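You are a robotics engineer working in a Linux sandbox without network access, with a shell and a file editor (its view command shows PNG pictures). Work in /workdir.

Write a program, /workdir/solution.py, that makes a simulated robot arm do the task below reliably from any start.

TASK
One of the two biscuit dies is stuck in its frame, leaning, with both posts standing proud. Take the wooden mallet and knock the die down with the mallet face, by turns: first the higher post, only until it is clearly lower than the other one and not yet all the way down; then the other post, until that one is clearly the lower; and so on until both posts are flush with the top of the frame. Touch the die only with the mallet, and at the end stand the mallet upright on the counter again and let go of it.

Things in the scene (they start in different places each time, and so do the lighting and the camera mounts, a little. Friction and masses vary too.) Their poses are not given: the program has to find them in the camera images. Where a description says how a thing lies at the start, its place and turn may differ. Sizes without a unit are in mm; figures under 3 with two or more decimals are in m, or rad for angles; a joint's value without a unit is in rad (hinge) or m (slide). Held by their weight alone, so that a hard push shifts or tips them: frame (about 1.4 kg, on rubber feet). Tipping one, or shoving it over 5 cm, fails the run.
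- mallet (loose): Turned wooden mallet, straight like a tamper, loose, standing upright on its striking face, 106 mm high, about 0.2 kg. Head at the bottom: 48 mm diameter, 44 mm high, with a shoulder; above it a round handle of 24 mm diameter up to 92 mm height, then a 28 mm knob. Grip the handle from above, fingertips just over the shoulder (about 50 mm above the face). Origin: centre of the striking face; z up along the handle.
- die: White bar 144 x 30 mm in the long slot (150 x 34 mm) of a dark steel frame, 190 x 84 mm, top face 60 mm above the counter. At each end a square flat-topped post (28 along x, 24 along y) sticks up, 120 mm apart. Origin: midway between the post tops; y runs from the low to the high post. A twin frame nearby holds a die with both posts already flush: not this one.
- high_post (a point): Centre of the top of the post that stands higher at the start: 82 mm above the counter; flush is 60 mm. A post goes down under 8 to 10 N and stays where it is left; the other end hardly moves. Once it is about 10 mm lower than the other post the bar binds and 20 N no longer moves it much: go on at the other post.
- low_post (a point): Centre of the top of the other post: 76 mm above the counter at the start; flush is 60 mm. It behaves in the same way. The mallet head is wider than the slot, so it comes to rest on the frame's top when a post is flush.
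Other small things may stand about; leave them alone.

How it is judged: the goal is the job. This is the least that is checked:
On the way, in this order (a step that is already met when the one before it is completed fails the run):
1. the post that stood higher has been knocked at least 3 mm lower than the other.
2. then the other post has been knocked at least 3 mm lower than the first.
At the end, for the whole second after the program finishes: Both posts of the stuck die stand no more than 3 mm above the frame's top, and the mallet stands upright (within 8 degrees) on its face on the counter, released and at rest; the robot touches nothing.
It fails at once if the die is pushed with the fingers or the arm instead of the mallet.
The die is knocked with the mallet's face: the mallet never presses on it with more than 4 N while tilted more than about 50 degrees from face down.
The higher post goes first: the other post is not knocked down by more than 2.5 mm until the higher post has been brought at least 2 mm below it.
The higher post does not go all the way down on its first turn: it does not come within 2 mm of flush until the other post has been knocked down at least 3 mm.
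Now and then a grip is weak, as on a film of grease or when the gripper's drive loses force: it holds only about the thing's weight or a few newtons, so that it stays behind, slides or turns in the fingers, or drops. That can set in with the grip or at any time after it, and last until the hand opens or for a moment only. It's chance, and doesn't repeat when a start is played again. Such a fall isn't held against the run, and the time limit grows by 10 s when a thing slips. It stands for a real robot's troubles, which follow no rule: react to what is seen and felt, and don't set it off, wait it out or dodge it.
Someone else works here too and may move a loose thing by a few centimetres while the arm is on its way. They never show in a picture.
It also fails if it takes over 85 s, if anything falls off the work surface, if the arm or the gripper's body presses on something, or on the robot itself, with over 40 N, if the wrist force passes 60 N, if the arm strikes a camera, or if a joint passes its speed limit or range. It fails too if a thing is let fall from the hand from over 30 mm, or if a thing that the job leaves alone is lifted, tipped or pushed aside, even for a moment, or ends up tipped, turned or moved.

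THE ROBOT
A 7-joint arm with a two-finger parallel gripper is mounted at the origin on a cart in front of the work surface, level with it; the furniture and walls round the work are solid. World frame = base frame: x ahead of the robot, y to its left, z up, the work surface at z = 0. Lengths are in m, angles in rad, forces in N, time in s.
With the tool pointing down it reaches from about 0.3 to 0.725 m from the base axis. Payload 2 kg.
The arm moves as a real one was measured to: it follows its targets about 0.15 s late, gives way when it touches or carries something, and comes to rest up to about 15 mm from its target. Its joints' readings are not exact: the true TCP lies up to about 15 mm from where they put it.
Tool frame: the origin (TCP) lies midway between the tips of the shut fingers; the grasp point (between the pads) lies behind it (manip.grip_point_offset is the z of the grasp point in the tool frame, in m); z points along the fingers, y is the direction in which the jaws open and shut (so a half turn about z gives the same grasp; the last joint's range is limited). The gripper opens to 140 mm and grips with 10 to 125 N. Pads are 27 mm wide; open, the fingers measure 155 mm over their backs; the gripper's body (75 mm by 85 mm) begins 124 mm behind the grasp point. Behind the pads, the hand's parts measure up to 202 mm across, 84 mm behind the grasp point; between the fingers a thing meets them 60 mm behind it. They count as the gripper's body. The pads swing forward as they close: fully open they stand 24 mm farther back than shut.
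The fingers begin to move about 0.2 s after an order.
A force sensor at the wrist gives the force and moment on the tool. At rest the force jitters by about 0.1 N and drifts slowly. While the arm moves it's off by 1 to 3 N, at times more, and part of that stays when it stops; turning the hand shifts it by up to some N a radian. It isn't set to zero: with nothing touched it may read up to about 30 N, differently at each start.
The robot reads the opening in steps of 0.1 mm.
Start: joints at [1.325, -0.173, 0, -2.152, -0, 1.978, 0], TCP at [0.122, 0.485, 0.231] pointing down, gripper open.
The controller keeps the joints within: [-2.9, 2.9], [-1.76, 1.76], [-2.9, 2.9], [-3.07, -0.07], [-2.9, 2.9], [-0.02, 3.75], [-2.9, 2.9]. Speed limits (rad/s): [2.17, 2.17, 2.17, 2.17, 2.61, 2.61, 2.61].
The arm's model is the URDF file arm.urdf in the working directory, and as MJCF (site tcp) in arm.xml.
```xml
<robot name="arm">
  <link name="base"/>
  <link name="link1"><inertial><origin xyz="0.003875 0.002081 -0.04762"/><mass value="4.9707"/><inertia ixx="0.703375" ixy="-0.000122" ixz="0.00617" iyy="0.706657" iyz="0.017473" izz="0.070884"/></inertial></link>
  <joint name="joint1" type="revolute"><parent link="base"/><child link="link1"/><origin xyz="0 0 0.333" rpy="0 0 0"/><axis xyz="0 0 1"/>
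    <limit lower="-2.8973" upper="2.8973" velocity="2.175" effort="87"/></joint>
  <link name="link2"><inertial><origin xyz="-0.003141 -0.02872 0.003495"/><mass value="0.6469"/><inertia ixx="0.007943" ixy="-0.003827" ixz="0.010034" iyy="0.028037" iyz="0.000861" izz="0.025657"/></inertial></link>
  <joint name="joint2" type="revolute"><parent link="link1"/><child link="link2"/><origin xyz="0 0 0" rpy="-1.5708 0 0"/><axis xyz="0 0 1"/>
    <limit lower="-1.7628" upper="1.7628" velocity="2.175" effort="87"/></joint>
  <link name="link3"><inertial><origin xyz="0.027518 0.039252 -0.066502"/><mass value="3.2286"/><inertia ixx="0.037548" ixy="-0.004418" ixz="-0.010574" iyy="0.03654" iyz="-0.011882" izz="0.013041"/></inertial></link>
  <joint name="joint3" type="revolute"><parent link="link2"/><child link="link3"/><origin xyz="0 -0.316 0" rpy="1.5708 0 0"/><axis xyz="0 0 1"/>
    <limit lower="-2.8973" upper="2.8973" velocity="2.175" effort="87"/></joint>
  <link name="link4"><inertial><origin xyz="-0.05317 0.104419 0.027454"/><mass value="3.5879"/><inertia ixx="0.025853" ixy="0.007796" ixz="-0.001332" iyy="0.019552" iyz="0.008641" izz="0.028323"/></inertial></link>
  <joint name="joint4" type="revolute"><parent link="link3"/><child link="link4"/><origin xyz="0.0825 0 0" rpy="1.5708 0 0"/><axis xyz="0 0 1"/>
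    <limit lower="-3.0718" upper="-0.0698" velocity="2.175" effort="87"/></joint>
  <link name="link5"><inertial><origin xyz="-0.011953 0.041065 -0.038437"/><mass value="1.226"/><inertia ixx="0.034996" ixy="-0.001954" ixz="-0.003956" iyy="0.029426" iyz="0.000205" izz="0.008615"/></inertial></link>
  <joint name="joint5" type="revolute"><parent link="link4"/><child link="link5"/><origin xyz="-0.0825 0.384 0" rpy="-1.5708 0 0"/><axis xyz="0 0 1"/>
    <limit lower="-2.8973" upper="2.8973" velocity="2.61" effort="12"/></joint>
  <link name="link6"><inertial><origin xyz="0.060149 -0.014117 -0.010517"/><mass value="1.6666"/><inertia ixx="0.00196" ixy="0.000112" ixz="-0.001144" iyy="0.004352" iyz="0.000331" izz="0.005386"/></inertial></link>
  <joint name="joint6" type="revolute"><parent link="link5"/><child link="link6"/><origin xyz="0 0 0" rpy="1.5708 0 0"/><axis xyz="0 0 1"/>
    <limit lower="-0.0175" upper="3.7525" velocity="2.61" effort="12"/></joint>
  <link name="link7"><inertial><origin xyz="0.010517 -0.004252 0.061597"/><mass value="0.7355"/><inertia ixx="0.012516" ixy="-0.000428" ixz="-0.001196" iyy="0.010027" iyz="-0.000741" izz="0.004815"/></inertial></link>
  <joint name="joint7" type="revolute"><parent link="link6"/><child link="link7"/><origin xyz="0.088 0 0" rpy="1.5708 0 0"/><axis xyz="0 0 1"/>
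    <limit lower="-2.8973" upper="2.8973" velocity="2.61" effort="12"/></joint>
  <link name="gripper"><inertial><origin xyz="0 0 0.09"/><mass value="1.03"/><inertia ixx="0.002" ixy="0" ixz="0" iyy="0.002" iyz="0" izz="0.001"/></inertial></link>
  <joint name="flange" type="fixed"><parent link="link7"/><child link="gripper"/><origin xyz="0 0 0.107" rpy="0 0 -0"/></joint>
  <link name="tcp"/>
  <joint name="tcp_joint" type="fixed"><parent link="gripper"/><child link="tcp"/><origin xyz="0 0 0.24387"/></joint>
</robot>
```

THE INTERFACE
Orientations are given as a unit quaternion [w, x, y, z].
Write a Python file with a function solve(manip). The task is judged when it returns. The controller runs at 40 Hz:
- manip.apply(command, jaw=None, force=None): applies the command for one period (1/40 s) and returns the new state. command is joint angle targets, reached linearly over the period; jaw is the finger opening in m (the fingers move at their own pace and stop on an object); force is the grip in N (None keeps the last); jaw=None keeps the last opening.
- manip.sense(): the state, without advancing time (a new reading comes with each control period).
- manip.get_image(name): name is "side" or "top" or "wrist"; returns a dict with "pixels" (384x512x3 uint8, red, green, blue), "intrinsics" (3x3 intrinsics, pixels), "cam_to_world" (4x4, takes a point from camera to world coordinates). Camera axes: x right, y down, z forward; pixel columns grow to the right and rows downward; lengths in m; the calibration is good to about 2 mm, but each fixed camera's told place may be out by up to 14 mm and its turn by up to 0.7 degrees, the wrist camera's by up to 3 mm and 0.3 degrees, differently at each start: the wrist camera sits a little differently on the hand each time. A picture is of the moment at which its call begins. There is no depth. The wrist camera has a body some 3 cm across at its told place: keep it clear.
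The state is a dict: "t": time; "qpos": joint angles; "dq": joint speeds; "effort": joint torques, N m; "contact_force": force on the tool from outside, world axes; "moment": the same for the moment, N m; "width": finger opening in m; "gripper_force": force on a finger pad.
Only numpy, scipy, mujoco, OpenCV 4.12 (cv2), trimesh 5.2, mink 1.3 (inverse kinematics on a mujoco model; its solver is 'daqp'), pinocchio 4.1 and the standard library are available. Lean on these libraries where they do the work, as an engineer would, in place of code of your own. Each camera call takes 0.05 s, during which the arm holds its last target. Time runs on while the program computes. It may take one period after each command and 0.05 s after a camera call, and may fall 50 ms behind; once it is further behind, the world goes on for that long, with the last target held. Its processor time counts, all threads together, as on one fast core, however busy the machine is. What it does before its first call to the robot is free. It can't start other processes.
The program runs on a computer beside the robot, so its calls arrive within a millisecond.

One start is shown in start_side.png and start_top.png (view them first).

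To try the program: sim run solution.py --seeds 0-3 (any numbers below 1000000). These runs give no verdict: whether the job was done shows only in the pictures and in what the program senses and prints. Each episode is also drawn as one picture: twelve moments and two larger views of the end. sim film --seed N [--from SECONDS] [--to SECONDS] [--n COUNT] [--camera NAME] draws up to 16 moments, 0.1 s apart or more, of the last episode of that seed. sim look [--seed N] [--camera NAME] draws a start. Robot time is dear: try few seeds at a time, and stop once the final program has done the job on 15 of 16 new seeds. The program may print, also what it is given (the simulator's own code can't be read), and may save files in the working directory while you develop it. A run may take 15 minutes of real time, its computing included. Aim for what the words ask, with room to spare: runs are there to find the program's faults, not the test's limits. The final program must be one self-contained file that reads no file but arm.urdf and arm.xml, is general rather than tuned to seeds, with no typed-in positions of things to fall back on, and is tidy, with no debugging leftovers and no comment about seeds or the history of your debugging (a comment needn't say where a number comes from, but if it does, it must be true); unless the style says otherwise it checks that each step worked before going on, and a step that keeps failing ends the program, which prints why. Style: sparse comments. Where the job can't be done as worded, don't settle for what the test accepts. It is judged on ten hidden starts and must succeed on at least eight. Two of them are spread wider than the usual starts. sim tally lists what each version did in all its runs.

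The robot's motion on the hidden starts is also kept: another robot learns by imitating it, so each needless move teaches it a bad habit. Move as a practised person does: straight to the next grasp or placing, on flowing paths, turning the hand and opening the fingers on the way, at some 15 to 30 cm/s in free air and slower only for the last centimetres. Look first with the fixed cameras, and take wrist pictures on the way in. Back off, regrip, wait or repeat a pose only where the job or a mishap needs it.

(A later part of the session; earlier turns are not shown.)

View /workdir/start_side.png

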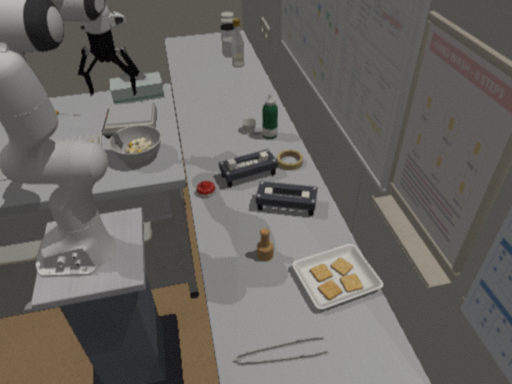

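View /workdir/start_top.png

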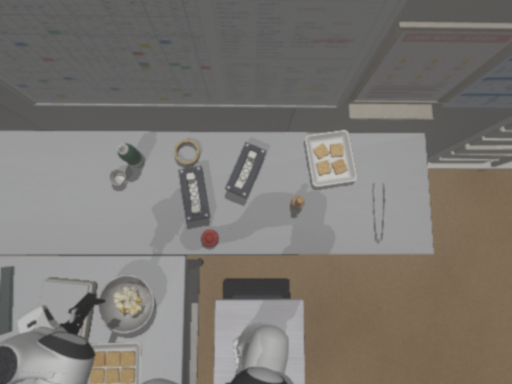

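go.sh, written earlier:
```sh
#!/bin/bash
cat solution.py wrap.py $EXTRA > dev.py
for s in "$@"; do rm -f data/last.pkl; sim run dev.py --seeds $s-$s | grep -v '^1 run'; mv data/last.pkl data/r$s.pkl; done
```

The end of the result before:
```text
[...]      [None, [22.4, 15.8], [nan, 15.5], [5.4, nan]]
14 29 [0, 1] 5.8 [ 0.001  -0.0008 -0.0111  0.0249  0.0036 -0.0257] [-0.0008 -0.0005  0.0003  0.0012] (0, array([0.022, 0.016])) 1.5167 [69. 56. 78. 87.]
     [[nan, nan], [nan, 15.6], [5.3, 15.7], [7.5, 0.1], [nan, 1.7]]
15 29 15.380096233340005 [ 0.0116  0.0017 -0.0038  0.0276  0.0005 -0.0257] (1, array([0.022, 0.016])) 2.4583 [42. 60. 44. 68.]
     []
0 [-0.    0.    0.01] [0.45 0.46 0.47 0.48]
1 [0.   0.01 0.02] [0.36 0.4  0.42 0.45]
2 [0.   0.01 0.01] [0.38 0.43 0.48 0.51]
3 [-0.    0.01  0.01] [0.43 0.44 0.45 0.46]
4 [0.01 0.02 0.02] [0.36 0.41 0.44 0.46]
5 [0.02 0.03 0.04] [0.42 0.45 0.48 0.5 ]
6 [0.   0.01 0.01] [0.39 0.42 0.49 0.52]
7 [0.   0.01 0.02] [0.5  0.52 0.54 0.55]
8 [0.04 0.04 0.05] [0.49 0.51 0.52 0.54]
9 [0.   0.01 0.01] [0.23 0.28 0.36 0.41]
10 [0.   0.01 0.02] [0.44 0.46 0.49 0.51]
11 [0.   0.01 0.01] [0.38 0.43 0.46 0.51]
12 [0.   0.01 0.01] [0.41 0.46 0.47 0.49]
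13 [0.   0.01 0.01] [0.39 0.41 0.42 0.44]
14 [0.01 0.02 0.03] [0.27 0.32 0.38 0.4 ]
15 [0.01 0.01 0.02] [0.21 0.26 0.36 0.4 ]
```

```bash
cd /workdir && cat -n work.py
```

```bash
cd /workdir && cat go.sh wrap.py ed.py show.py; sim tally
```

```text
     1	"""Knock a stuck biscuit die flush with the mallet, post by post, and stand the mallet back."""
     2	from collections import deque
     3	from functools import cached_property
     4	from itertools import product
     5	
     6	import cv2
     7	import mink
     8	import mujoco
     9	import numpy as np
    10	from scipy.optimize import least_squares
    11	from scipy.spatial.transform import Rotation
    12	
    13	cv2.setNumThreads(1)
    14	
    15	DT = 1 / 40
    16	UP = np.array([0., 0., 1.])
    17	
    18	FRAME_TOP = 0.060
    19	FRAME_HALF = np.array([0.095, 0.042])
    20	SCREW_TOP = 0.062
    21	SCREWS = np.array([[-1, -1], [-1, 1], [1, -1], [1, 1]]) * (0.086, 0.031)
    22	POSTS = np.array([[-0.06, 0], [0.06, 0]])
    23	POST_HALF = np.array([0.012, 0.014])
    24	PROUD = np.array([0.022, 0.016])
    25	LEVELS = np.arange(-0.005, 0.0285, 0.0005)
    26	
    27	HEAD = 0.024
    28	# Head, handle and knob as (radius, height) rings.
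    29	MALLET = [[(0.0226, 0), (HEAD, 0.004), (HEAD, 0.044)],
    30	          [(0.012, 0.044), (0.012, 0.092)],
    31	          [(0.012, 0.092), (0.0136, 0.098), (0.0136, 0.101), (0.0117, 0.106)]]
    32	GRIP_HEIGHT = 0.048
    33	GRIP_FORCE = 80
    34	JAW_OPEN, JAW_WIDE = 0.064, 0.14
    35	HOVER, LOOKOUT = 0.145, 0.2
    36	
    37	LEAD = 0.010  # most that a post is driven below the other
    38	CLEARLY = 0.0045
    39	FLUSH = 0.002
    40	SOLID = 14  # force on a post that is bound or flush
    41	
    42	CRUISE, LIFT, NEAR, STROKE, LANDING = 0.28, 0.2, 0.14, 0.07, 0.04
    43	ACCEL = 0.8
    44	
    45	# The arm's servo, identified from its logged joint torques and motion.
    46	K_JOINT = np.diag([40., 30, 50, 25, 35, 25, 10])
    47	K_FLANGE = np.diag([750.] * 3 + [15.] * 3)
    48	D_JOINT = np.diag([4.5, 6.3, 5.5, 5.5, 3, 2, 1])
    49	D_FLANGE = np.diag([37.] * 3 + [2.] * 3)
    50	FRICTION = np.array([0.5, 0.9, 0.6, 0.75, 0.6, 0.7, 0.4])
    51	LAG = 4
    52	
    53	MODEL = mujoco.MjModel.from_xml_path("arm.xml")
    54	DATA = mujoco.MjData(MODEL)
    55	
    56	
    57	class Failure(Exception):
    58	    pass
    59	
    60	
    61	class Slipped(Exception):
    62	    pass
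    63	
    64	
    65	def wrap(angle, period=2 * np.pi):
    66	    return (angle + period / 2) % period - period / 2
    67	
    68	
    69	def azimuth(p):
    70	    return np.arctan2(p[1], p[0])
    71	
    72	
    73	def unit(v):
    74	    return v / (np.linalg.norm(v) + 1e-12)
    75	
    76	
    77	def at(xy, z):
    78	    return np.array([xy[0], xy[1], z])
    79	
    80	
    81	def apart(p, q):
    82	    return np.hypot(p[0] - q[0], p[1] - q[1])
    83	
    84	
    85	def level_axis(angle):
    86	    return np.array([np.cos(angle), np.sin(angle), 0])
    87	
    88	
    89	def tool_pose(q):
    90	    DATA.qpos[:] = q
    91	    mujoco.mj_kinematics(MODEL, DATA)
    92	    T = np.eye(4)
    93	    T[:3, :3], T[:3, 3] = DATA.site_xmat[0].reshape(3, 3), DATA.site_xpos[0]
    94	    return T
    95	
    96	
    97	def on_plane(pose, xy, z):
    98	    """World points, at height z, of points xy given in the planar pose (x, y, turn)."""
    99	    c, s = np.cos(pose[2]), np.sin(pose[2])
   100	    x, y = np.moveaxis(np.asarray(xy), -1, 0)
   101	    return np.stack(np.broadcast_arrays(pose[0] + c * x - s * y, pose[1] + s * x + c * y, z), -1)
   102	
   103	
   104	# ---------------------------------------------------------------- vision
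   105	
   106	class View:
   107	    def __init__(self, image, state):
   108	        self.rgb, self.K, self.T = image["pixels"], image["intrinsics"], image["cam_to_world"]
   109	        self.joints = np.array([state["qpos"], state["dq"]])
   110	        self.grey = cv2.cvtColor(self.rgb, cv2.COLOR_RGB2GRAY).astype(np.float32)
   111	
   112	    def depth(self, points):
   113	        return (points - self.T[:3, 3]) @ self.T[:3, 2]
   114	
   115	    def project(self, points):
   116	        uv = (points - self.T[:3, 3]) @ self.T[:3, :3] @ self.K.T
   117	        return uv[..., :2] / uv[..., 2:]
   118	
   119	    def backproject(self, uv, z):
   120	        ray = self.T[:3, :3] @ np.linalg.solve(self.K, [uv[0], uv[1], 1.])
   121	        return self.T[:3, 3] + ray * (z - self.T[2, 3]) / ray[2]
   122	
   123	    def sees(self, point, margin):
   124	        (u, v), (rows, columns) = self.project(point), self.grey.shape
   125	        return self.depth(point) > 0.1 and -margin < u < columns + margin and -margin < v < rows + margin
   126	
   127	    def rectify(self, pose, z, size, step):
   128	        corners = np.float32([[0, 0], [1, 0], [1, 1], [0, 1]]) * np.float32(size)
   129	        uv = self.project(on_plane(pose, (corners - np.array(size) / 2) * step, z))
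   130	        H = cv2.getPerspectiveTransform(corners, np.float32(uv))
   131	        return cv2.warpPerspective(self.grey, H, size, flags=cv2.INTER_LINEAR | cv2.WARP_INVERSE_MAP,
   132	                                   borderMode=cv2.BORDER_REPLICATE), H
   133	
   134	    @cached_property
   135	    def tint(self):
   136	        """Log red/green and green/blue ratios, relative to the picture's greys."""
   137	        log = np.log(cv2.GaussianBlur(self.rgb, (3, 3), 0.6).astype(np.float32) + 4)
   138	        rg, gb = log[..., 0] - log[..., 1], log[..., 1] - log[..., 2]
   139	        pale = (self.grey > 60) & (abs(rg) < 0.12) & (abs(gb) < 0.16)
   140	        return rg - np.median(rg[pale][::7]), gb - np.median(gb[pale][::7])
   141	
   142	    @cached_property
   143	    def wood(self):
   144	        rg, gb = self.tint
   145	        mask = np.uint8((rg + gb > 0.15) & (rg > 0.05) & (rg < 0.5) & (gb > 0.06) & (self.grey > 22))
   146	        for operation in (cv2.MORPH_CLOSE, cv2.MORPH_OPEN):
   147	            mask = cv2.morphologyEx(mask, operation, np.ones((3, 3), np.uint8))
   148	        return mask > 0
   149	
   150	    @cached_property
   151	    def fingers(self):
   152	        dark = self.grey < 0.3 * np.percentile(self.grey[::6, ::6], 80)
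   153	        return cv2.dilate(np.uint8(dark), np.ones((5, 5), np.uint8)) > 0
   154	
   155	    def wood_blobs(self, least, most):
   156	        """(mask, centre pixel) of the wood-coloured patches in front of the robot."""
   157	        _, labels, stats, centres = cv2.connectedComponentsWithStats(np.uint8(self.wood))
   158	        for k in np.flatnonzero((stats[:, 4] > least) & (stats[:, 4] < most)):
   159	            place = self.backproject(centres[k], 0.03)
   160	            if 0.25 < np.hypot(*place[:2]) < 0.8 and place[0] > 0.2:
   161	                yield labels == k, centres[k]
   162	
   163	
   164	def find_frames(top):
   165	    """Planar poses of the two frames: dark oblongs with a light bar, on a light ground."""
   166	    step, size, centre = 0.003, (200, 440), np.array([0.52, 0, 0])
   167	    plan = np.log(top.rectify(centre, FRAME_TOP, size, step)[0] + 20)
   168	    y, x = np.mgrid[-40:41, -40:41] * step
   169	    turns = np.radians(np.arange(0, 180, 7.5))
   170	    scores = []
   171	    for a in turns:
   172	        along, across = abs(x * np.cos(a) + y * np.sin(a)), abs(y * np.cos(a) - x * np.sin(a))
   173	        body = (along < FRAME_HALF[0]) & (across < FRAME_HALF[1])
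   174	        ground = (along < 0.107) & (across < 0.054) & ~body
   175	        bar = (along < 0.072) & (across < 0.013)
   176	        steel = body & ((along > 0.076) | (across > 0.018))
   177	        kernel = (bar / bar.sum() + ground / ground.sum()) / 2 - steel / steel.sum()
   178	        scores.append(cv2.filter2D(plan, -1, np.float32(kernel), borderType=cv2.BORDER_REPLICATE))
   179	    scores, frames = np.array(scores), []
   180	    for _ in range(2):
   181	        k, j, i = np.unravel_index(scores.argmax(), scores.shape)
   182	        if scores[k, j, i] < 0.2:
   183	            raise Failure("the top camera does not show two frames")
   184	        frames.append([*(centre[:2] + (np.array([i, j]) - np.array(size) / 2) * step), turns[k]])
   185	        scores[:, np.hypot(*np.ogrid[-j:size[1] - j, -i:size[0] - i]) * step < 0.085] = -1
   186	    return np.array(frames)
   187	
   188	
   189	def bright_spots(plan):
   190	    """Centres of the screw-sized light spots in a plan of 1 mm pixels."""
   191	    radii = np.hypot(*np.mgrid[-9:10, -9:10])
   192	    core, rim = radii < 3.1, (radii > 6.9) & (radii < 8.1)
   193	    contrast = (cv2.GaussianBlur(plan, (0, 0), 2) / (cv2.GaussianBlur(plan, (0, 0), 4.5) + 3))[9:-9, 9:-9]
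   194	    rows, columns = np.nonzero((contrast > 1.05) & (contrast == cv2.dilate(contrast, np.ones((9, 9), np.uint8))))
   195	    patches = np.lib.stride_tricks.sliding_window_view(plan, (19, 19))[rows, columns]
   196	    lights = np.median(patches[:, core], 1)
   197	    shades, darks, edges = np.percentile(patches[:, rim], (8, 45, 75), 1)
   198	    spots = []
   199	    for k in np.flatnonzero((lights > 1.35 * darks + 5) & (edges < 0.45 * darks + 0.55 * lights) & (shades > 0.72 * darks)):
   200	        centre = np.array([columns[k], rows[k]]) + 9.
   201	        for _ in range(4):
   202	            patch = (cv2.getRectSubPix(plan, (19, 19), tuple(centre)) - darks[k]) / (lights[k] - darks[k])
   203	            m = cv2.moments(np.clip(2.5 * patch - 1.2, 0, 1) * (radii < 6.4))
   204	            if not 3.6 < np.sqrt(m["m00"] / np.pi) < 5.5:
   205	                break
   206	            centre += m["m10"] / m["m00"] - 9, m["m01"] / m["m00"] - 9
   207	        else:
   208	            spots.append(centre)
   209	    return spots
   210	
   211	
   212	def find_screws(view, frame):
   213	    """Indices and pixels of the frame's visible corner screws; none unless two or more agree."""
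   214	    size, middle = (340, 230), np.array([170, 115])
   215	    best, best_cost = ([], []), 0.
   216	    if not view.sees(at(frame, SCREW_TOP), 60):
   217	        return best
   218	    plan, H = view.rectify(frame, SCREW_TOP, size, 0.001)
   219	    spots = [s for s in bright_spots(plan) if view.sees(on_plane(frame, (s - middle) / 1000, SCREW_TOP), -7)]
   220	    seen, model = (np.reshape(spots, (-1, 2)) - middle) @ (0.001, 0.001j), SCREWS @ (1, 1j)
   221	    near = [[k for k in np.argsort(abs(seen - m))[:4] if abs(seen[k] - m) < 0.075] for m in model]
   222	    for choice in product(*([-1, *options] for options in near)):
   223	        ids = np.flatnonzero(np.array(choice) >= 0)
   224	        picks = np.array(choice)[ids]
   225	        if len(ids) < 2 or len(set(picks)) < len(ids):
   226	            continue
   227	        a, b = model[ids] - model[ids].mean(), seen[picks] - seen[picks].mean()
   228	        turn = np.vdot(a, b) / np.vdot(a, a)
   229	        shift = seen[picks].mean() - turn * model[ids].mean()
   230	        cost = (abs(shift) / 0.025) ** 2 + (np.angle(turn) / 0.1) ** 2 + ((abs(turn) - 1) / 0.025) ** 2
   231	        cost -= 15 * (len(ids) - 1)
   232	        if cost < best_cost and abs(a * turn - b).max() < 0.003:
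   233	            best, best_cost = (ids, cv2.perspectiveTransform(np.array(spots)[picks][None], H)[0]), cost
   234	    return best
   235	
   236	
   237	def post_scores(view, frame, rise=0.):
   238	    """For each post and each of LEVELS, how much of its top's outline lies on an edge; zeros if unseen."""
   239	    along, one = np.linspace(-0.8, 0.8, 7), np.ones(7)
   240	    outline = np.r_[np.c_[one, along], np.c_[-one, along], np.c_[along, one], np.c_[along, -one]]
   241	    samples = []
   242	    for side in (-0.001, 0.001):
   243	        xy = POSTS[:, None, None] + outline * POST_HALF + side * np.trunc(outline)
   244	        uv = view.project(on_plane(frame, xy, FRAME_TOP + rise + LEVELS[:, None]))
   245	        samples.append(cv2.remap(view.grey, np.float32(uv.reshape(-1, len(outline), 2)), None, cv2.INTER_LINEAR))
   246	    inside, outside = samples
   247	    edge = np.tanh(4 * (inside - outside) / (inside + outside + 1)) * (np.minimum(inside, outside) > 15)
   248	    scores = edge.sum(1).reshape(2, -1)
   249	    return scores * (scores.max(1, keepdims=True) > 11)
   250	
   251	
   252	def mallet_outline(view, face, axis):
   253	    side = unit(np.cross(axis, [0, 1, 0] if abs(axis[2]) > 0.5 else UP))
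   254	    angles = np.linspace(0, 2 * np.pi, 28, endpoint=False)
   255	    ring = np.outer(np.cos(angles), side) + np.outer(np.sin(angles), np.cross(axis, side))
   256	    parts = [view.project(np.vstack([face + h * axis + r * ring for r, h in part])) for part in MALLET]
   257	    return [uv[cv2.convexHull(np.float32(uv), returnPoints=False)[:, 0]] for uv in parts]
   258	
   259	
   260	def outline_distance(outline, pixels):
   261	    distances = []
   262	    for hull in outline:
   263	        edge = np.roll(hull, -1, 0) - hull
   264	        normal = edge[:, ::-1] * (1, -1) / (np.hypot(*edge.T)[:, None] + 1e-9)
   265	        distances.append((pixels @ normal.T - (hull * normal).sum(1)).max(1))
   266	    return np.min(distances, 0)
   267	
   268	
   269	def silhouette(view, face, axis=UP):
   270	    mask = np.zeros(view.grey.shape, np.uint8)
   271	    for hull in mallet_outline(view, face, axis):
   272	        cv2.fillConvexPoly(mask, np.int32(hull * 16), 1, shift=4)
   273	    return mask > 0
   274	
   275	
   276	def overlap(a, b):
   277	    return (a & b).sum() / max((a | b).sum(), 1)
   278	
   279	
   280	def fit_mallet(view, start, z, lying=False):
   281	    """Fit a mallet with its face at height z to the wood's outline, from start = (x, y, turn).
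   282	
   283	    Returns (face, axis), or None if it doesn't fit."""
   284	    def pose(p):
   285	        return at(p, z), level_axis(p[2]) if lying else UP
   286	
   287	    edge = view.wood & (cv2.erode(np.uint8(view.wood), cv2.getStructuringElement(cv2.MORPH_CROSS, (3, 3))) == 0)
   288	    pixels = np.argwhere(edge & ~view.fingers)[:, ::-1].astype(float)
   289	    pixels = pixels[outline_distance(mallet_outline(view, *pose(start)), pixels) < 12]
   290	    if len(pixels) < 30:
   291	        return None
   292	    pixels, spread = pixels[::len(pixels) // 80 + 1], np.array([0.02, 0.02, 0.3])
   293	
   294	    def residuals(p):  # the mask's rim lies half a pixel inside the true outline
   295	        return np.r_[outline_distance(mallet_outline(view, *pose(p)), pixels) + 0.5, (p - start) / spread]
   296	
   297	    fit = least_squares(residuals, start, x_scale=spread, loss="soft_l1", f_scale=0.5, max_nfev=10, ftol=0.01)
   298	    shape = silhouette(view, *pose(fit.x)) & ~view.fingers
   299	    if np.mean(abs(fit.fun) < 1.5) < 0.5 or (view.wood & shape).sum() < 0.7 * shape.sum():
   300	        return None
   301	    return pose(fit.x)
   302	
   303	
   304	def track_mallet(view, guess):
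   305	    """Face centre of the mallet standing within some centimetres of guess, or None."""
   306	    middle = guess + 0.04 * UP
   307	    if not view.sees(middle, -25):
   308	        return None
   309	    shape = np.uint8(silhouette(view, guess))
   310	    halo = cv2.dilate(shape, np.ones((9, 9), np.uint8))
< truncated lines 311-750 >
...turn_legs=2, corner=0.015, watch=watch)
   751	
   752	    def squeeze(self):
   753	        arm = self.arm
   754	        arm.wait(0.075)
   755	        arm.jaw = 0.
   756	        arm.wait(0.8, until=lambda: arm.state["gripper_force"] > 0.4 * GRIP_FORCE)
   757	        view = self.look()
   758	        self.grip = arm.state["width"], arm.state["gripper_force"]
   759	        print("grip", arm.time, self.grip, arm.tcp - self.mallet)  #D
   760	        return view if 0.021 < self.grip[0] < 0.03 and self.grip[1] > 0.4 * GRIP_FORCE else None
   761	
   762	    def release(self):
   763	        self.arm.jaw = JAW_OPEN
   764	        self.arm.wait(1., until=lambda: self.arm.state["width"] > 0.032)
   765	
   766	    def settle_again(self):
   767	        """With the fingers open around the handle, line up for a fresh grip; False if it isn't there."""
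   768	        self.arm.wait(0.15)
   769	        if not self.spot_mallet(self.look()) or apart(self.mallet, self.arm.tcp) > 0.012:
   770	            return False
   771	        return not self.arm.follow(lambda: [(self.mallet + GRIP_HEIGHT * UP, STROKE)])
   772	
   773	    def pick(self, in_place):
   774	        for _ in range(5):
   775	            if not in_place:
   776	                if not self.mallet_seen:
   777	                    self.retrieve()
   778	                in_place = self.reach_again()
   779	            elif view := self.squeeze():
   780	                held = view.wood & silhouette(view, at(self.arm.tcp, self.mallet[2]))
   781	                self.held_pixels = cv2.erode(np.uint8(held), np.ones((3, 3), np.uint8)) > 0
   782	                self.reach = self.arm.tcp[2] - self.mallet[2]
   783	                if self.home is None:
   784	                    self.home, self.home_gap = self.mallet, self.survey.gap(self.mallet)
   785	                return
   786	            else:
   787	                self.release()
   788	                in_place = self.settle_again()
   789	        raise Failure("could not grip the mallet")
   790	
   791	    def check_grip(self, view=None):
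   792	        width, force = self.arm.state["width"], self.arm.state["gripper_force"]
   793	        moved = view is not None and (self.held_pixels & (sum(view.tint) < 0.12)).sum() > 30
   794	        if view is not None and (self.held_pixels & (sum(view.tint) < 0.12)).sum(): print("gone", (self.held_pixels & (sum(view.tint) < 0.12)).sum())  #D
   795	        if moved or abs(width - self.grip[0]) > 0.0007 or force < 0.7 * self.grip[1]:
   796	            print("SLIP", self.arm.time, width, force, moved)  #D
   797	            raise Slipped
   798	
   799	    # ---- knocking
   800	
   801	    def post(self, index):
   802	        return on_plane(self.survey.frames[self.die], POSTS[index], FRAME_TOP + self.heights[index])
   803	
   804	    def measure_posts(self, view):
   805	        """True if the frame was made out. Touch is the finer gauge, so only a clear difference counts."""
   806	        seen = self.survey.revisit(view, self.die)
   807	        print("posts", round(self.arm.time, 2), seen, self.heights)  #D
   808	        if seen is not None:
   809	            self.heights = np.where(abs(seen - self.heights) > 0.003, np.maximum(seen, 0), self.heights)
   810	        return seen is not None
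   811	
   812	    def next_post(self):
   813	        """The post whose turn it is; None when both are flush."""
   814	        if self.heights.max() < FLUSH:
   815	            return None
   816	        mine, other = self.heights[self.turn], self.heights[1 - self.turn]
   817	        return 1 - self.turn if mine < FLUSH or mine < other - CLEARLY else self.turn
   818	
   819	    def knocking_yaw(self):
   820	        """A yaw with the jaws roughly along the die, so that the wrist camera sees both posts."""
   821	        frame, yaw = self.survey.frames[self.die], self.arm.angles[0]
   822	        near = azimuth(frame) + np.clip(yaw - azimuth(frame), -0.6, 0.6)
   823	        square = near + wrap(frame[2] + np.pi / 2 - near, np.pi)
   824	        return np.clip(yaw, square - 0.35, square + 0.35)
   825	
   826	    def knock(self, post):
   827	        """One stroke on a post, broken off if the picture on arrival calls for something else."""
   828	        arm = self.arm
   829	        goal = self.heights[1 - post] - LEAD
   830	        level = FRAME_TOP + self.reach
   831	        hover = level + self.heights.max() + 0.022
   832	        start, aim = at(arm.pos, hover), self.post(post)
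   833	        confirmed = False
   834	
   835	        def route():
   836	            return [(start, LIFT), (at(aim, hover), CRUISE), (at(aim, level + max(goal, -0.002)), STROKE)]
   837	
   838	        def watch():
   839	            nonlocal aim, confirmed
   840	            self.check_grip()
   841	            away = apart(arm.tcp, aim)
   842	            if confirmed or arm.leg == 0 or not (away < 0.06 and self.due(0.05) or 0.14 < away < 0.2 and self.due()):
   843	                return False
   844	            view = self.look()
   845	            seen = self.measure_posts(view)
   846	            self.check_grip(view)
   847	            shift, aim = apart(self.post(post), aim), self.post(post)
   848	            confirmed = seen and away < 0.06
   849	            return self.next_post() != post or confirmed and shift > 0.008 or not seen and away < 0.015
   850	
   851	        travel = self.heights[post] - goal if goal > 0 else np.inf
   852	        touch = arm.press(route, SOLID, travel, shove=7., watch=watch, yaw=self.knocking_yaw())
   853	        if touch is None or touch.met is None or touch.met < level + self.heights[post] - 0.012:
   854	            print("broken off")  #D
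   855	            return
   856	        print("knock", round(arm.time, 2), np.array([touch.met - level, touch.z - level]), round(touch.force, 1), (arm.tcp - aim)[:2])  #D
   857	        height = self.heights[post] - touch.travel
   858	        if touch.force > SOLID:
   859	            height = min(height, self.heights[1 - post] - 0.007)
   860	        self.heights[post], self.turn = max(height, 0), post
   861	
   862	    # ---- putting the mallet down
   863	
   864	    def free_spot(self):
   865	        """Where the mallet came from, or the nearest place to it that a moved frame leaves free."""
   866	        spots = [self.home + r * level_axis(a) for r in np.arange(0, 0.07, 0.01) for a in np.arange(0, 6.2, 0.4)]
   867	        return next((p for p in spots if self.survey.gap(p) > min(self.home_gap - 0.004, 0.04)), self.home)
   868	
   869	    def set_down(self, droop=0.):
   870	        """Stand the mallet, which may hang lower by droop, on the counter and let go.
   871	
   872	        False if that was broken off because a post is still proud."""
   873	        arm, spot = self.arm, self.free_spot()
   874	        low = self.reach + droop
   875	        hover = FRAME_TOP + low + self.heights.max() + 0.024
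   876	        legs = [(at(arm.pos, hover), LIFT), (at(spot, hover), CRUISE),
   877	                (at(spot, low + 0.012), NEAR), (at(spot, self.reach - 0.001), LANDING)]
   878	        if apart(arm.pos, spot) < 0.015:
   879	            legs = legs[2:] if arm.pos[2] > low + 0.012 else legs[3:]
   880	        verify = self.next_post() is None and not droop
   881	
   882	        def watch():
   883	            nonlocal verify
   884	            if arm.state["width"] < 0.02:
   885	                raise Slipped
   886	            if not droop and arm.leg < 2:
   887	                self.check_grip()
   888	            if verify and apart(arm.tcp, self.post(self.turn)) > 0.06:
   889	                verify = False
   890	                self.measure_posts(self.look())
   891	                return self.next_post() is not None
   892	            return False
   893	
   894	        touch = arm.press(lambda: legs, 4, watch=watch, yaw=self.clear_yaw(spot, arm.angles[0]), turn_legs=2)
   895	        if touch is None:
   896	            return False
   897	        print("down", arm.time, touch.met and touch.met - self.reach, touch.force)  #D
   898	        self.mallet = spot
   899	        self.release()
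   900	        return True
   901	
   902	    def withdraw(self):
   903	        """Lift the open hand away; True if the mallet is seen to stand."""
   904	        self.arm.follow(lambda: [(at(self.mallet, HOVER - 0.01), LIFT)])
   905	        self.arm.wait(0.15)
   906	        self.spot_mallet(self.look())
   907	        return self.mallet_seen
   908	
   909	    # ---- a dropped mallet
   910	
   911	    def support(self, place):
   912	        if self.survey.gap(place) > 0:
   913	            return 0.
   914	        return FRAME_TOP + max(self.heights[i] * (apart(place, self.post(i)) < 0.03) for i in range(2))
   915	
   916	    def places_to_search(self):
   917	        """Under the hand first, then wherever the fixed cameras show wood that wasn't there at first."""
   918	        yield self.arm.pos
   919	        for name, first in self.first_views.items():
   920	            view = self.arm.picture(name)
   921	            for blob, centre in view.wood_blobs(40, 1500):
   922	                if first.wood[blob].mean() < 0.6:
   923	                    yield view.backproject(centre, HEAD)
   924	
   925	    def search(self):
   926	        arm = self.arm
   927	        arm.jaw = JAW_OPEN
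   928	
   929	        def watch():
   930	            if arm.tcp[2] > 0.12:
   931	                arm.jaw = JAW_WIDE
   932	
   933	        for place in self.places_to_search():
   934	            legs = [(at(arm.pos, LOOKOUT), LIFT), (at(place, LOOKOUT), CRUISE)]
   935	            arm.follow(lambda: legs, azimuth(place), turn_legs=2, watch=watch)
   936	            last = None
   937	            for _ in range(6):
   938	                arm.wait(0.25)
   939	                pose = fallen_mallet(self.look(), self.support)
   940	                if not pose and not last:
   941	                    break
   942	                if pose and last and apart(pose[0], last[0]) < 0.003:
   943	                    return pose
   944	                last = pose
   945	        raise Failure("the mallet is nowhere to be seen standing or lying on the counter")
   946	
   947	    def retrieve(self):
   948	        """Find the mallet, and stand it up if it lies."""
   949	        for _ in range(4):
   950	            face, axis = self.search()
   951	            print("found", self.arm.time, face, axis)  #D
   952	            if axis[2] > 0.5:
   953	                self.mallet, self.mallet_seen = face, True
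   954	                return
   955	            self.stand_up(face, axis)
   956	        raise Failure("could not stand the mallet up again")
   957	
   958	    def stand_up(self, face, axis):
   959	        """Take the lying mallet with the hand leaning to the knob, and tip it upright at its old place.
   960	
   961	        Without room to lean, it is laid down there instead, turned so that there is."""
   962	        arm, lean = self.arm, np.radians(40)
   963	        handle = face + 0.072 * axis + 0.006 * UP
   964	        wrist = handle + 0.35 * np.sin(lean) * axis
   965	        if self.finger_gap(handle, azimuth(axis)) < 0.003:
   966	            raise Failure("the mallet lies too close to a frame to be gripped")
   967	        if not 0.32 < np.hypot(*wrist[:2]) < 0.68 or self.finger_gap(handle + 0.04 * axis, azimuth(axis)) < 0.01:
   968	            lean = 0.
   969	        yaw = azimuth(handle) + wrap(azimuth(axis) - azimuth(handle), np.pi)
   970	        sense = np.sign(level_axis(yaw) @ axis)
   971	        back = np.cos(lean) * UP + np.sin(lean) * axis
   972	        tips = handle + arm.manip.grip_point_offset * back
   973	        arm.jaw = JAW_OPEN
   974	        arm.follow(lambda: [(tips + 0.13 * back, LIFT), (tips + 0.03 * back, NEAR), (tips, STROKE)],
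   975	                   yaw, sense * lean, turn_legs=1)
   976	        if self.squeeze():
   977	            spot = self.mallet if self.home is None else self.free_spot()
   978	            aside = azimuth(spot) - np.pi / 2
   979	            if lean:
   980	                yaw, pitch = aside + np.pi * (sense > 0), sense * (lean - np.pi / 2)
   981	                end = spot + (arm.tcp - face) @ axis * UP + (arm.tcp - face)[2] * level_axis(aside) * -1
   982	            else:
   983	                yaw, pitch = aside + np.pi * (sense < 0), 0.
   984	                end = at(spot + 0.05 * level_axis(aside), arm.tcp[2])
   985	            arm.follow(lambda: [(at(tips, LOOKOUT - 0.04), LIFT)], pitch=arm.angles[1])
   986	            legs = [(at(end, LOOKOUT - 0.02), LIFT), (end + 0.015 * UP, NEAR), (end, LANDING)]
   987	            arm.press(lambda: legs, 4, yaw=yaw, pitch=pitch, turn_legs=1)
   988	        self.release()
   989	        away = arm.pos - 0.1 * tool_pose(arm.plan[-1])[:3, 2]
   990	        arm.follow(lambda: [(away, NEAR)], pitch=arm.angles[1])
   991	
   992	    # ---- the whole job
   993	
   994	    def recover(self):
   995	        """After a slip, stand the mallet down if it is still in the hand; True if it can be gripped there."""
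   996	        width = self.arm.state["width"]
   997	        try:
   998	            if width > 0.02:
   999	                self.set_down(droop=0.008 if width < 0.026 else 0.04)
  1000	                return self.next_post() is not None and self.settle_again()
  1001	        except Slipped:
  1002	            pass
  1003	        self.mallet_seen = False
  1004	        return False
  1005	
  1006	    def knock_down(self):
  1007	        for _ in range(10):
  1008	            if (post := self.next_post()) is not None:
  1009	                self.knock(post)
  1010	            elif self.set_down():
  1011	                return
  1012	        raise Failure("the die does not go down")
  1013	
  1014	    def run(self):
  1015	        in_place = self.approach()
  1016	        print("survey", self.survey.x[:6], self.survey.x[12].round(4), self.survey.scores.max(-1).ravel(), self.survey.stuck_die(), in_place)  #D
  1017	        self.identify_die()
  1018	        for _ in range(4):
  1019	            self.pick(in_place)
  1020	            try:
  1021	                self.knock_down()
  1022	            except Slipped:
  1023	                in_place = self.recover()
  1024	                if self.next_post() is not None:
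  1025	                    continue
  1026	            if self.arm.jaw != JAW_OPEN or not self.withdraw():
  1027	                self.retrieve()
  1028	            if self.mallet[2] == 0:
  1029	                print("The die is flush and the mallet stands on the counter.")
  1030	                return
  1031	            in_place = False
  1032	        raise Failure("the mallet keeps slipping")
  1033	
  1034	
  1035	def solve(manip):
  1036	    try:
  1037	        Job(manip).run()
  1038	    except Failure as reason:
  1039	        print("Stopped:", reason)
```

```text
#!/bin/bash
grep -v "#D$" work.py > solution.py; cat work.py wrap.py $EXTRA > dev.py
for s in "$@"; do rm -f data/last.pkl; sim run dev.py --seeds $s-$s | grep -v '^1 run'; mv data/last.pkl data/r$s.pkl; done

import pickle as _pk, time as _tm
np.set_printoptions(precision=4, suppress=True, linewidth=200)
_solve = solve
class _Rec:
    def __init__(s, m): s.m=m; s.log=[]; s.pics=[]; s.grip_point_offset=m.grip_point_offset
    def sense(s): return s.m.sense()
    def apply(s, c, jaw=None, force=None):
        r=s.m.apply(c,jaw=jaw,force=force); a=_JOB[0] if _JOB else None
        s.log.append(dict(r,cmd=np.array(c),jaw=jaw,pos=a.pos.copy(),off=a.true_offsets.copy(),leg=a.leg,trim=a.trim.copy())); return r
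    def get_image(s, n):
        st=s.m.sense(); im=s.m.get_image(n); s.pics.append(dict(im,name=n,state=st)); return im
_JOB=[]
_init=Arm.__init__
def _i(self,m): _JOB[:]=[self]; _init(self,m)
Arm.__init__=_i
def solve(manip):
    r=_Rec(manip)
    try: _solve(r)
    finally: _pk.dump(dict(log=r.log,pics=r.pics),open('data/last.pkl','wb'))
s=open('work.py').read()
def rep(a,b):
    global s
    assert s.count(a)==1,(s.count(a),a)
    s=s.replace(a,b)
def between(a,b,new):
    global s
    i=s.index(a);j=s.index(b,i);s=s[:i]+new+s[j:]
def save():
    open('work.py','w').write(s);open('solution.py','w').write(''.join(l for l in s.splitlines(True) if not l.endswith('#D\n')))
import pickle,sys,cv2,numpy as np
from solution import tool_pose
np.set_printoptions(precision=1,suppress=True,linewidth=200)
d=pickle.load(open(f'data/r{sys.argv[1]}.pkl','rb'));L=d['log']
t0,t1,k=float(sys.argv[2]),float(sys.argv[3]),int(sys.argv[4]);F0=L[0]['contact_force']
for l in [l for l in L if t0<=l['t']<=t1][::k]:
    T=tool_pose(l['qpos']+L[-1]['off']);print('%.3f'%l['t'],l['leg'],l['pos']*1000,T[:3,3]*1000,np.degrees(T[:2,2]),l['contact_force']-F0,'%.1f %.0f'%(l['width']*1000,l['gripper_force']))
P=[]
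for p in d['pics']:
    if p['name']=='wrist' and t0<=p['state']['t']<=t1: P.append(cv2.putText(p['pixels'].copy(),'%.2f'%p['state']['t'],(5,25),0,.8,(255,255,0),2))
if P:
    P=P[:16];P+=[P[0]*0]*(-len(P)%4);cv2.imwrite('pics/w.png',np.vstack([np.hstack(P[i:i+4]) for i in range(0,len(P),4)])[...,::-1])
version 1, probe0.py: 1 runs, on seeds 0; peak wrist force 0 N, highest fall 0 mm, largest shift of a thing to be left alone 0 mm
version 2, probe0.py: 11 runs, on seeds 1-11; peak wrist force 0 N, highest fall 0 mm, largest shift of a thing to be left alone 1 mm
version 3, probe1.py: 1 runs, on seeds 0; peak wrist force 0 N, highest fall 0 mm, largest shift of a thing to be left alone 0 mm
version 4, probe1.py: 1 runs, on seeds 0; peak wrist force 2 N, highest fall 0 mm, largest shift of a thing to be left alone 0 mm
version 5, dev.py: 1 runs, on seeds 0; peak wrist force 17 N, highest fall 0 mm, largest shift of a thing to be left alone 0 mm
version 6, dev.py: 2 runs, on seeds 1-2; peak wrist force 5 N, highest fall 1 mm, largest shift of a thing to be left alone 1 mm
version 7, dev.py: 2 runs, on seeds 1-2; peak wrist force 15 N, highest fall 0 mm, largest shift of a thing to be left alone 0 mm
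version 8, dev.py: 3 runs, on seeds 1,3-4; peak wrist force 21 N, highest fall 0 mm, largest shift of a thing to be left alone 0 mm
version 9, dev.py: 4 runs, on seeds 3,5-7; peak wrist force 12 N, highest fall 0 mm, largest shift of a thing to be left alone 0 mm
version 10, dev.py: 6 runs, on seeds 5,8-12; peak wrist force 13 N, highest fall 0 mm, largest shift of a thing to be left alone 0 mm
version 11, dev.py: 6 runs, on seeds 9-11,13-15; peak wrist force 13 N, highest fall 0 mm, largest shift of a thing to be left alone 0 mm
The program as it stands hasn't run.
```

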